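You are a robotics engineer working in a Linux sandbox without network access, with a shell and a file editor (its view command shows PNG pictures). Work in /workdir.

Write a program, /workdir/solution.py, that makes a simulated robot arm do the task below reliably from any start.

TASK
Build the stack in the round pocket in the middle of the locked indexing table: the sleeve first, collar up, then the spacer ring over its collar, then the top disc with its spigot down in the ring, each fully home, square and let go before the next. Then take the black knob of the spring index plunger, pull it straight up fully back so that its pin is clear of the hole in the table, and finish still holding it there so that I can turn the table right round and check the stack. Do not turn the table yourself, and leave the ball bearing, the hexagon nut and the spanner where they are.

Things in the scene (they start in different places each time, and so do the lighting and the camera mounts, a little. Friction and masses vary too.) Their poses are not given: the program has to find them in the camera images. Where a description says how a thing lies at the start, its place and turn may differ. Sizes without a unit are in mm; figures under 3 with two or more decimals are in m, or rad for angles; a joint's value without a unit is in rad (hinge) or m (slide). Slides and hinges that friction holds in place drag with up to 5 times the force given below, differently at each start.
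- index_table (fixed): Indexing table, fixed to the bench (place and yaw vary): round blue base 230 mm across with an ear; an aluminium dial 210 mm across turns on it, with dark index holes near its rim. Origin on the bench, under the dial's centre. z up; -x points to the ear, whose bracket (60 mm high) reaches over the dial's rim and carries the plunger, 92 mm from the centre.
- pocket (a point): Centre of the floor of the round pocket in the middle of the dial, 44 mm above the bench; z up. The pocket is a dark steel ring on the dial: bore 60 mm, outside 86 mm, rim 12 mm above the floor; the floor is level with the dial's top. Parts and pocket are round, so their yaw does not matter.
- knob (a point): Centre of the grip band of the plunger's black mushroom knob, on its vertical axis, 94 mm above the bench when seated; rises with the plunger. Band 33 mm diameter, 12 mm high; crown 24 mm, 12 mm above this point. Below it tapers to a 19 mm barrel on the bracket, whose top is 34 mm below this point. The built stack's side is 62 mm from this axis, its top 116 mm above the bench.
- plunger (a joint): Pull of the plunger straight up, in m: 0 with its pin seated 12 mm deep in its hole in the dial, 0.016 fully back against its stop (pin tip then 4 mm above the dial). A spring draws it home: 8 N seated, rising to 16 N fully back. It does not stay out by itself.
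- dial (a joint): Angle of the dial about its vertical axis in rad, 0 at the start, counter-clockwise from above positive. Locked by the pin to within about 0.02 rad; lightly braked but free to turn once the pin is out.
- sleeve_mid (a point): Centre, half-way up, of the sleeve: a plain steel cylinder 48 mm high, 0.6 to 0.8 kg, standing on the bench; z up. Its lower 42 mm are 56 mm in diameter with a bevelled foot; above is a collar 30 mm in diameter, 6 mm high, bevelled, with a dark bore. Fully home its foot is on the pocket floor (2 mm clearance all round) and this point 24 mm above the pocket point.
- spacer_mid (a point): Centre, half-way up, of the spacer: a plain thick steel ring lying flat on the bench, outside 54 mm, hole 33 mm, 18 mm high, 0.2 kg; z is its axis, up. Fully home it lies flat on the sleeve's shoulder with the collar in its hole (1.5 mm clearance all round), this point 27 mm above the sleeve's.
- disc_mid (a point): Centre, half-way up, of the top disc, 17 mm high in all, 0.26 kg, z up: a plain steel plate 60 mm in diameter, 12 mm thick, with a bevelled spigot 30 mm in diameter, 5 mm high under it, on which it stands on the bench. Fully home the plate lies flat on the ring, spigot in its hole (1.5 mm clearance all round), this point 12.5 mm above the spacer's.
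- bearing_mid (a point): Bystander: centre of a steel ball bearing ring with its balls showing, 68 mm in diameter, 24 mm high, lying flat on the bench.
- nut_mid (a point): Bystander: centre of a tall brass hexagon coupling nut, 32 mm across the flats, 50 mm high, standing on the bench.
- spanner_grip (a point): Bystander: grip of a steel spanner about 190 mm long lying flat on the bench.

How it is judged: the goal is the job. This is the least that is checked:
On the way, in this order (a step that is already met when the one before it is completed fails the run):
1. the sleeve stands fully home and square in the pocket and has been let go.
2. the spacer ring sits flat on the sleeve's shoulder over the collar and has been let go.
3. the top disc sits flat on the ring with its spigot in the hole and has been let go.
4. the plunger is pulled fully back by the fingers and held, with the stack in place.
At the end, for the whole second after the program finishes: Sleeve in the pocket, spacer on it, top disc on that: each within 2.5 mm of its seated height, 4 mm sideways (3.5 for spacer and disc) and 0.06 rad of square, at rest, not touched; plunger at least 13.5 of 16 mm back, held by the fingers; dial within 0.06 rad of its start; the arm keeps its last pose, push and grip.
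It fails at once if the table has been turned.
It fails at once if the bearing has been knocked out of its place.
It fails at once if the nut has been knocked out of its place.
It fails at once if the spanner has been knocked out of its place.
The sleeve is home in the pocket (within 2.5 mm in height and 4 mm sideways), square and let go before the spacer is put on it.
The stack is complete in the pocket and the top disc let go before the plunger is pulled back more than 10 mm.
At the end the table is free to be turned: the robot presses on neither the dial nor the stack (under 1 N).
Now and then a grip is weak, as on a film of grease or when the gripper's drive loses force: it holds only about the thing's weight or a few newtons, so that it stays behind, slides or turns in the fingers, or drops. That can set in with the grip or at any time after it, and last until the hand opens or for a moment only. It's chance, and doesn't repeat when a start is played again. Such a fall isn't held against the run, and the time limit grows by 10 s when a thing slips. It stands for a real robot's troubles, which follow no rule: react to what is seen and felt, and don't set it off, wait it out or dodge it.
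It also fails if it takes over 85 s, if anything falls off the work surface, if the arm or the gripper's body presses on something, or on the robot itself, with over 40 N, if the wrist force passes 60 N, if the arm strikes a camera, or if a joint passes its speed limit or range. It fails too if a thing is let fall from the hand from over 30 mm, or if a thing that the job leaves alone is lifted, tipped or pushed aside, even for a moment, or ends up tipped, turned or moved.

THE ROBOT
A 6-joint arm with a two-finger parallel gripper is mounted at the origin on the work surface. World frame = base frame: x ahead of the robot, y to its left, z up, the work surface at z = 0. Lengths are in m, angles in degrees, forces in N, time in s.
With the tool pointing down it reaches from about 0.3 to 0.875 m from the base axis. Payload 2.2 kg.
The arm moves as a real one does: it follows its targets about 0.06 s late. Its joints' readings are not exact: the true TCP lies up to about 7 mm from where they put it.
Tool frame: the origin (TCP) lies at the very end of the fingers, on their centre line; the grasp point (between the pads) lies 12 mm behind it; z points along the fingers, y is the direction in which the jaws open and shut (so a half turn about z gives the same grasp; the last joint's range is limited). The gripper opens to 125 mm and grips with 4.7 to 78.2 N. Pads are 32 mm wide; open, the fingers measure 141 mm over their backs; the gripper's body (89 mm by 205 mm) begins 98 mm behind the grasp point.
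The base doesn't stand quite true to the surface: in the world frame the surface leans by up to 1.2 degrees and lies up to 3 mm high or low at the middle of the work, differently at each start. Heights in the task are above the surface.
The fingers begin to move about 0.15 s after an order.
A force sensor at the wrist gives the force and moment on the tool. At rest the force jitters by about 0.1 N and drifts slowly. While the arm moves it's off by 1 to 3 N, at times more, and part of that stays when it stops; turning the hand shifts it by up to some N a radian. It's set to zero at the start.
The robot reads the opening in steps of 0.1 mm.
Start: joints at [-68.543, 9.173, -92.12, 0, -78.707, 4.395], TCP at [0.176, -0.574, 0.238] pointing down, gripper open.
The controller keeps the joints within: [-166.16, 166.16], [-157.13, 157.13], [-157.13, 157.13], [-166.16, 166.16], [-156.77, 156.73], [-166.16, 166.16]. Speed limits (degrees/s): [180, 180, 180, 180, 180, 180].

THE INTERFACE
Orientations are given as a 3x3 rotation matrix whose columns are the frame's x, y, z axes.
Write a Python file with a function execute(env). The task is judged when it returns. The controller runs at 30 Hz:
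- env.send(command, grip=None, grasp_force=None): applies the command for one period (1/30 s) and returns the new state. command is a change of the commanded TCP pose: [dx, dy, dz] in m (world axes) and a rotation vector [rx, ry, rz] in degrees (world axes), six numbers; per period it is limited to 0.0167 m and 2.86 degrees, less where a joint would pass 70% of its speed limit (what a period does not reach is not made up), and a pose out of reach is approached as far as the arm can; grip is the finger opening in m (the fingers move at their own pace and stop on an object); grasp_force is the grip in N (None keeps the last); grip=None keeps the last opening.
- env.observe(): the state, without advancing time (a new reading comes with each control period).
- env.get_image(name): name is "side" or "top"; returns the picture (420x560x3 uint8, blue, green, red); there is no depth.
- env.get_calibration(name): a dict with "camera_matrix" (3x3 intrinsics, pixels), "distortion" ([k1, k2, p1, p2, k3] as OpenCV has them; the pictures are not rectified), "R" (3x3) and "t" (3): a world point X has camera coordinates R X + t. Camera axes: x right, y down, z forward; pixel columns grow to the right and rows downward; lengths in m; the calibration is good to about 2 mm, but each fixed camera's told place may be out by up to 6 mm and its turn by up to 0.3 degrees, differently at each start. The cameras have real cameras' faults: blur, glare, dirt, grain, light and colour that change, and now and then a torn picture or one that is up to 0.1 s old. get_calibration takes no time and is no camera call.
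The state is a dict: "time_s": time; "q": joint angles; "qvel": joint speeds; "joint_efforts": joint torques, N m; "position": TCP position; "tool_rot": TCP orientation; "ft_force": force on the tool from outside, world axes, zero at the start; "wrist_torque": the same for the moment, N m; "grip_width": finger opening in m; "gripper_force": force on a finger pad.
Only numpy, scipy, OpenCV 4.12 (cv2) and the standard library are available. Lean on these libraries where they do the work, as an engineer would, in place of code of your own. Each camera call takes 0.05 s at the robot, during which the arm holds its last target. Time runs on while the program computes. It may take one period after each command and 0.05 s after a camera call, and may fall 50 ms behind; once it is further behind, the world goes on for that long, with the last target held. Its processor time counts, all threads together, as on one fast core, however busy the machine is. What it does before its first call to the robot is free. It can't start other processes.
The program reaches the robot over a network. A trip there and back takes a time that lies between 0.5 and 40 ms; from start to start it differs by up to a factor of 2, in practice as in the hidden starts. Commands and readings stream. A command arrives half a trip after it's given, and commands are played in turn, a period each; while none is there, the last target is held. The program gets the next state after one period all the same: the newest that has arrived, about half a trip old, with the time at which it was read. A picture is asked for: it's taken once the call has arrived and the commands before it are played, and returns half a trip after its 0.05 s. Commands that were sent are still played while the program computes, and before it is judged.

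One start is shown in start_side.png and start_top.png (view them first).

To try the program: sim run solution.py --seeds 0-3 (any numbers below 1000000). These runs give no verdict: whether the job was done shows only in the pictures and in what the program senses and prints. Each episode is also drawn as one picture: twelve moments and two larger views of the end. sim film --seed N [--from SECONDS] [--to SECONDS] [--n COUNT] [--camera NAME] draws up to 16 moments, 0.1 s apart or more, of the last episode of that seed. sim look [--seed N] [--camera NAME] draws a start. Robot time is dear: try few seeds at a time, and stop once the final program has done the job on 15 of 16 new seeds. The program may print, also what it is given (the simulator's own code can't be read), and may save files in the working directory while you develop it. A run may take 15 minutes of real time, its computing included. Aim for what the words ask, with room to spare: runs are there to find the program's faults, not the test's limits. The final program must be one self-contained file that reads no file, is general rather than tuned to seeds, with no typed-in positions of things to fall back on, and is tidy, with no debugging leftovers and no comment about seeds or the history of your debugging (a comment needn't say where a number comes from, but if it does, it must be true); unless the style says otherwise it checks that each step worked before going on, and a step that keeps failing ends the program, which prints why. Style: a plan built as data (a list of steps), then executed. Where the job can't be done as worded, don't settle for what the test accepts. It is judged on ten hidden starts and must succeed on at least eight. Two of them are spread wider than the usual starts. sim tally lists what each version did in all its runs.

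```bash
cd /workdir; ls -la; sim --help; nproc; python3 -c "import cv2,scipy,numpy;print(cv2.__version__,scipy.__version__,numpy.__version__)"
```

View /workdir/start_side.png

View /workdir/start_top.png

```text
total 480
drwxr-xr-x  3 agent agent   4096 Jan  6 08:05 .
drwxr-xr-x 23 root  root    4096 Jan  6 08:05 ..
drwxr-xr-x  2 agent agent   4096 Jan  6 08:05 pics
-rw-r--r--  1 agent agent 245485 Jan  1  1970 start_side.png
-rw-r--r--  1 agent agent 231212 Jan  1  1970 start_top.png
usage: sim [-h] {run,look,film,tally} ...

positional arguments:
  {run,look,film,tally}

options:
  -h, --help            show this help message and exit
4
4.12.0 1.16.1 2.3.5
```

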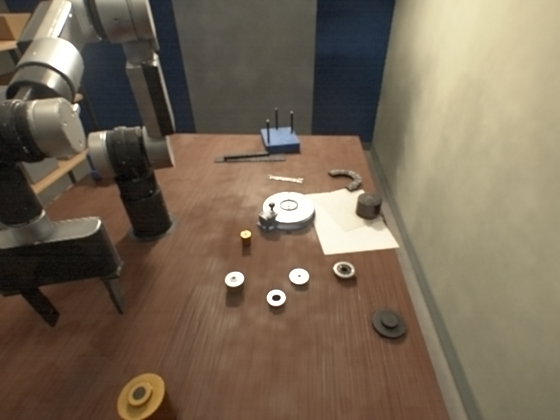

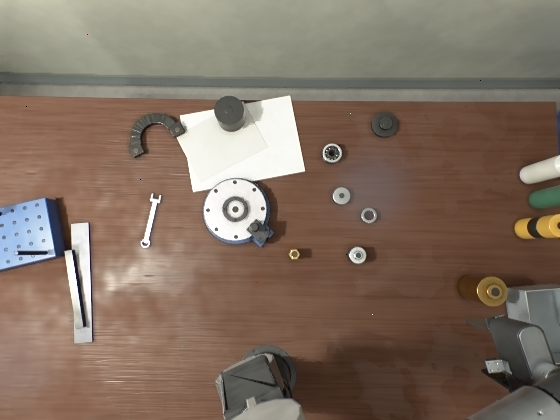

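```bash
cd /workdir; for c in run look film tally; do sim $c --help; done; ls pics; sim look --seed 1; sim look --seed 2 --camera top; ls pics
```

```text
usage: sim run [-h] [--seeds SEEDS] [--film] program

positional arguments:
  program

options:
  -h, --help     show this help message and exit
  --seeds SEEDS
  --film
usage: sim look [-h] [--seed SEED] [--camera CAMERA]

options:
  -h, --help       show this help message and exit
  --seed SEED
  --camera CAMERA
usage: sim film [-h] [--seed SEED] [--from START] [--to STOP] [--n N]
                [--camera CAMERA]

options:
  -h, --help       show this help message and exit
  --seed SEED
  --from START
  --to STOP
  --n N
  --camera CAMERA
usage: sim tally [-h] [program]

positional arguments:
  program

options:
  -h, --help  show this help message and exit
picture: /workdir/pics/look_1.png
picture: /workdir/pics/look_2.png
look_1.png
look_2.png
```

View /workdir/pics/look_1.png

View /workdir/pics/look_2.png

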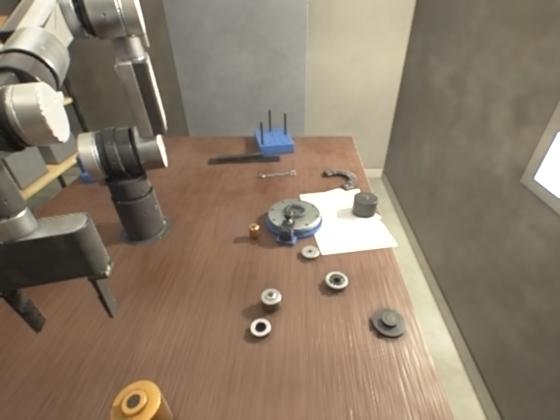

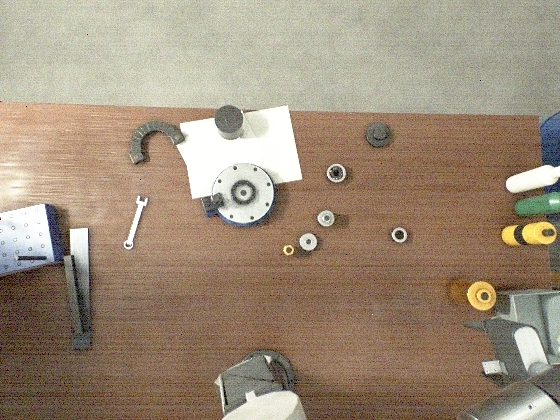

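```bash
cd /workdir; mkdir -p data dev; cat > dev/cap.py <<'E'
import numpy as np, pickle, time, os
def execute(env):
    d={'state':env.observe()}
    for n in ('top','side'):
        d[n+'_cal']=env.get_calibration(n)
        d[n]=[]
    for i in range(6):
        for n in ('top','side'):
            d[n].append(env.get_image(n))
    print(env.observe())
    print(d['top_cal'],d['side_cal'])
    k=len(os.listdir('/workdir/data'))
    pickle.dump(d,open('/workdir/data/cap_%d.pkl'%time.time_ns(),'wb'))
E
time sim run dev/cap.py --seeds 0-1; ls data pics
```

```text
seed 0: ran (2.38 s)
  peaks (forces smoothed over 0.04 s; joint_speed as a share of its limit): {'wrist_N': 0.82, 'joint_speed': 0.0}
  printed:
    {'time_s': 1.0667, 'q': array([-68.53968758,   9.53314859, -92.71094538,   0.14125304,
           -78.70033953,   4.39449316]), 'qvel': array([-0.00820842, -0.12997317,  0.04278211,  0.00752075,  0.02674786,
           -0.04928108]), 'joint_efforts': array([-2.37314232e-01, -3.90864361e+01,  3.01187445e+01, -1.85360354e+00,
           -6.62813235e-02, -1.33417271e-02]), 'position': array([ 0.1748551, -0.5677942,  0.2291363]), 'tool_rot': array([[ 0.29295779, -0.9561179 , -0.00378015],
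           [-0.95598092, -0.29297996,  0.01622389],
           [-0.01661946, -0.00113916, -0.99986124]]), 'ft_force': array([-0.1488309 ,  0.26054549, -0.47244545]), 'wrist_torque': array([ 0.01502732,  0.00994026, -0.00172113]), 'gripper_force': 0.0, 'grip_width': 0.12500799999999998}
    {'camera_matrix': array([[350.0875,   0.    , 271.45  ],
           [  0.    , 350.0875, 217.1125],
           [  0.    ,   0.    ,   1.    ]]), 'distortion': array([0.028, 0.   , 0.   , 0.   , 0.   ]), 'R': array([[-0.00734133, -0.99993171, -0.00909294],
           [-0.99380424,  0.00830422, -0.11083398],
           [ 0.11090192,  0.00822294, -0.99379734]]), 't': array([-0.01070959,  0.55084154,  1.1655147 ])} {'camera_matrix': array([[305.98166667,   0.        , 280.67833333],
           [  0.        , 305.795     , 213.79333333],
           [  0.        ,   0.        ,   1.        ]]), 'distortion': array([0., 0., 0., 0., 0.]), 'R': array([[ 0.9974296 ,  0.07121676,  0.00789732],
           [ 0.04650794, -0.55961211, -0.82744867],
           [-0.05450878,  0.82568908, -0.56148583]]), 't': array([-0.54428495,  0.03773401,  1.22670506])}
seed 1: ran (2.36 s)
  peaks (forces smoothed over 0.04 s; joint_speed as a share of its limit): {'wrist_N': 0.14, 'joint_speed': 0.0}
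  printed:
    {'time_s': 1.0417, 'q': array([-68.55229955,   9.53607959, -92.12052492,   0.13065812,
           -78.73042535,   4.3944485 ]), 'qvel': array([-0.04619326, -0.00310159,  0.04931345, -0.00610898, -0.03373431,
           -0.05384415]), 'joint_efforts': array([ 5.88639435e-01, -3.95567615e+01,  3.40371453e+01, -1.74531707e+00,
            4.53666579e-02, -2.72487631e-03]), 'position': array([ 0.17649466, -0.57251917,  0.23455988]), 'tool_rot': array([[ 2.92825740e-01, -9.56165747e-01, -3.88177796e-04],
           [-9.56140881e-01, -2.92821009e-01,  7.10440909e-03],
           [-6.90665923e-03, -1.70920119e-03, -9.99974688e-01]]), 'ft_force': array([-0.15346215, -0.08626976, -0.03699426]), 'wrist_torque': array([ 0.00027775,  0.00620786, -0.00355728]), 'gripper_force': 0.0, 'grip_width': 0.12500799999999998}
    {'camera_matrix': array([[350.0875,   0.    , 271.45  ],
           [  0.    , 350.0875, 217.1125],
           [  0.    ,   0.    ,   1.    ]]), 'distortion': array([0.028, 0.   , 0.   , 0.   , 0.   ]), 'R': array([[-2.00952947e-02, -9.99796647e-01, -1.68626367e-03],
           [-9.94367053e-01,  2.01616650e-02, -1.04056097e-01],
           [ 1.04068935e-01, -4.14272915e-04, -9.94570000e-01]]), 't': array([0.01118117, 0.5473053 , 1.18920173])} {'camera_matrix': array([[305.98166667,   0.        , 280.67833333],
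           [  0.        , 305.795     , 213.79333333],
           [  0.        ,   0.        ,   1.        ]]), 'distortion': array([0., 0., 0., 0., 0.]), 'R': array([[ 0.99790474,  0.05083006, -0.04003045],
           [-0.00290616, -0.58286698, -0.81256239],
           [-0.06463502,  0.81097619, -0.581498  ]]), 't': array([-0.54125217,  0.06623309,  1.22795968])}
2 run
data:
cap_1799222774931588973.pkl
cap_1799222775936377255.pkl

pics:
look_1.png
look_2.png

real	0m7.590s
user	0m0.035s
sys	0m0.007s
```

```bash
cd /workdir; sed -i '/print(/d' dev/cap.py; sed -i 's/range(6)/range(4)/' dev/cap.py; for s in $(seq 2 23); do sim run dev/cap.py --seeds $s >/dev/null; done; i=0; for f in $(ls data/cap_*); do mv $f data/s$i.pkl; i=$((i+1)); done; ls data
cat > dev/mont.py <<'E'
import pickle,cv2,numpy as np,sys
def load(i): return pickle.load(open(f'/workdir/data/s{i}.pkl','rb'))
if __name__=='__main__':
  for g in range(2):
    for cam,(x0,x1,y0,y1) in (('top',(120,460,100,320)),('side',(160,420,150,370))):
        ims=[]
        for i in range(g*12,g*12+12):
            d=load(i); im=np.median(d[cam],axis=0).astype(np.uint8)[y0:y1,x0:x1]
            im=cv2.resize(im,None,fx=1.8,fy=1.8,interpolation=cv2.INTER_CUBIC); cv2.putText(im,str(i),(5,20),0,.7,(0,255,0),2); ims.append(im)
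        c=3 if cam=='top' else 4
        cv2.imwrite(f'/workdir/pics/m_{cam}{g}.png',np.vstack([np.hstack(ims[k:k+c]) for k in range(0,12,c)]))
E
python3 dev/mont.py
```

View /workdir/pics/m_top0.png

View /workdir/pics/m_top1.png

View /workdir/pics/m_side0.png

```text
s0.pkl
s1.pkl
s10.pkl
s11.pkl
s12.pkl
s13.pkl
s14.pkl
s15.pkl
s16.pkl
s17.pkl
s18.pkl
s19.pkl
s2.pkl
s20.pkl
s21.pkl
s22.pkl
s23.pkl
s3.pkl
s4.pkl
s5.pkl
s6.pkl
s7.pkl
s8.pkl
s9.pkl
```

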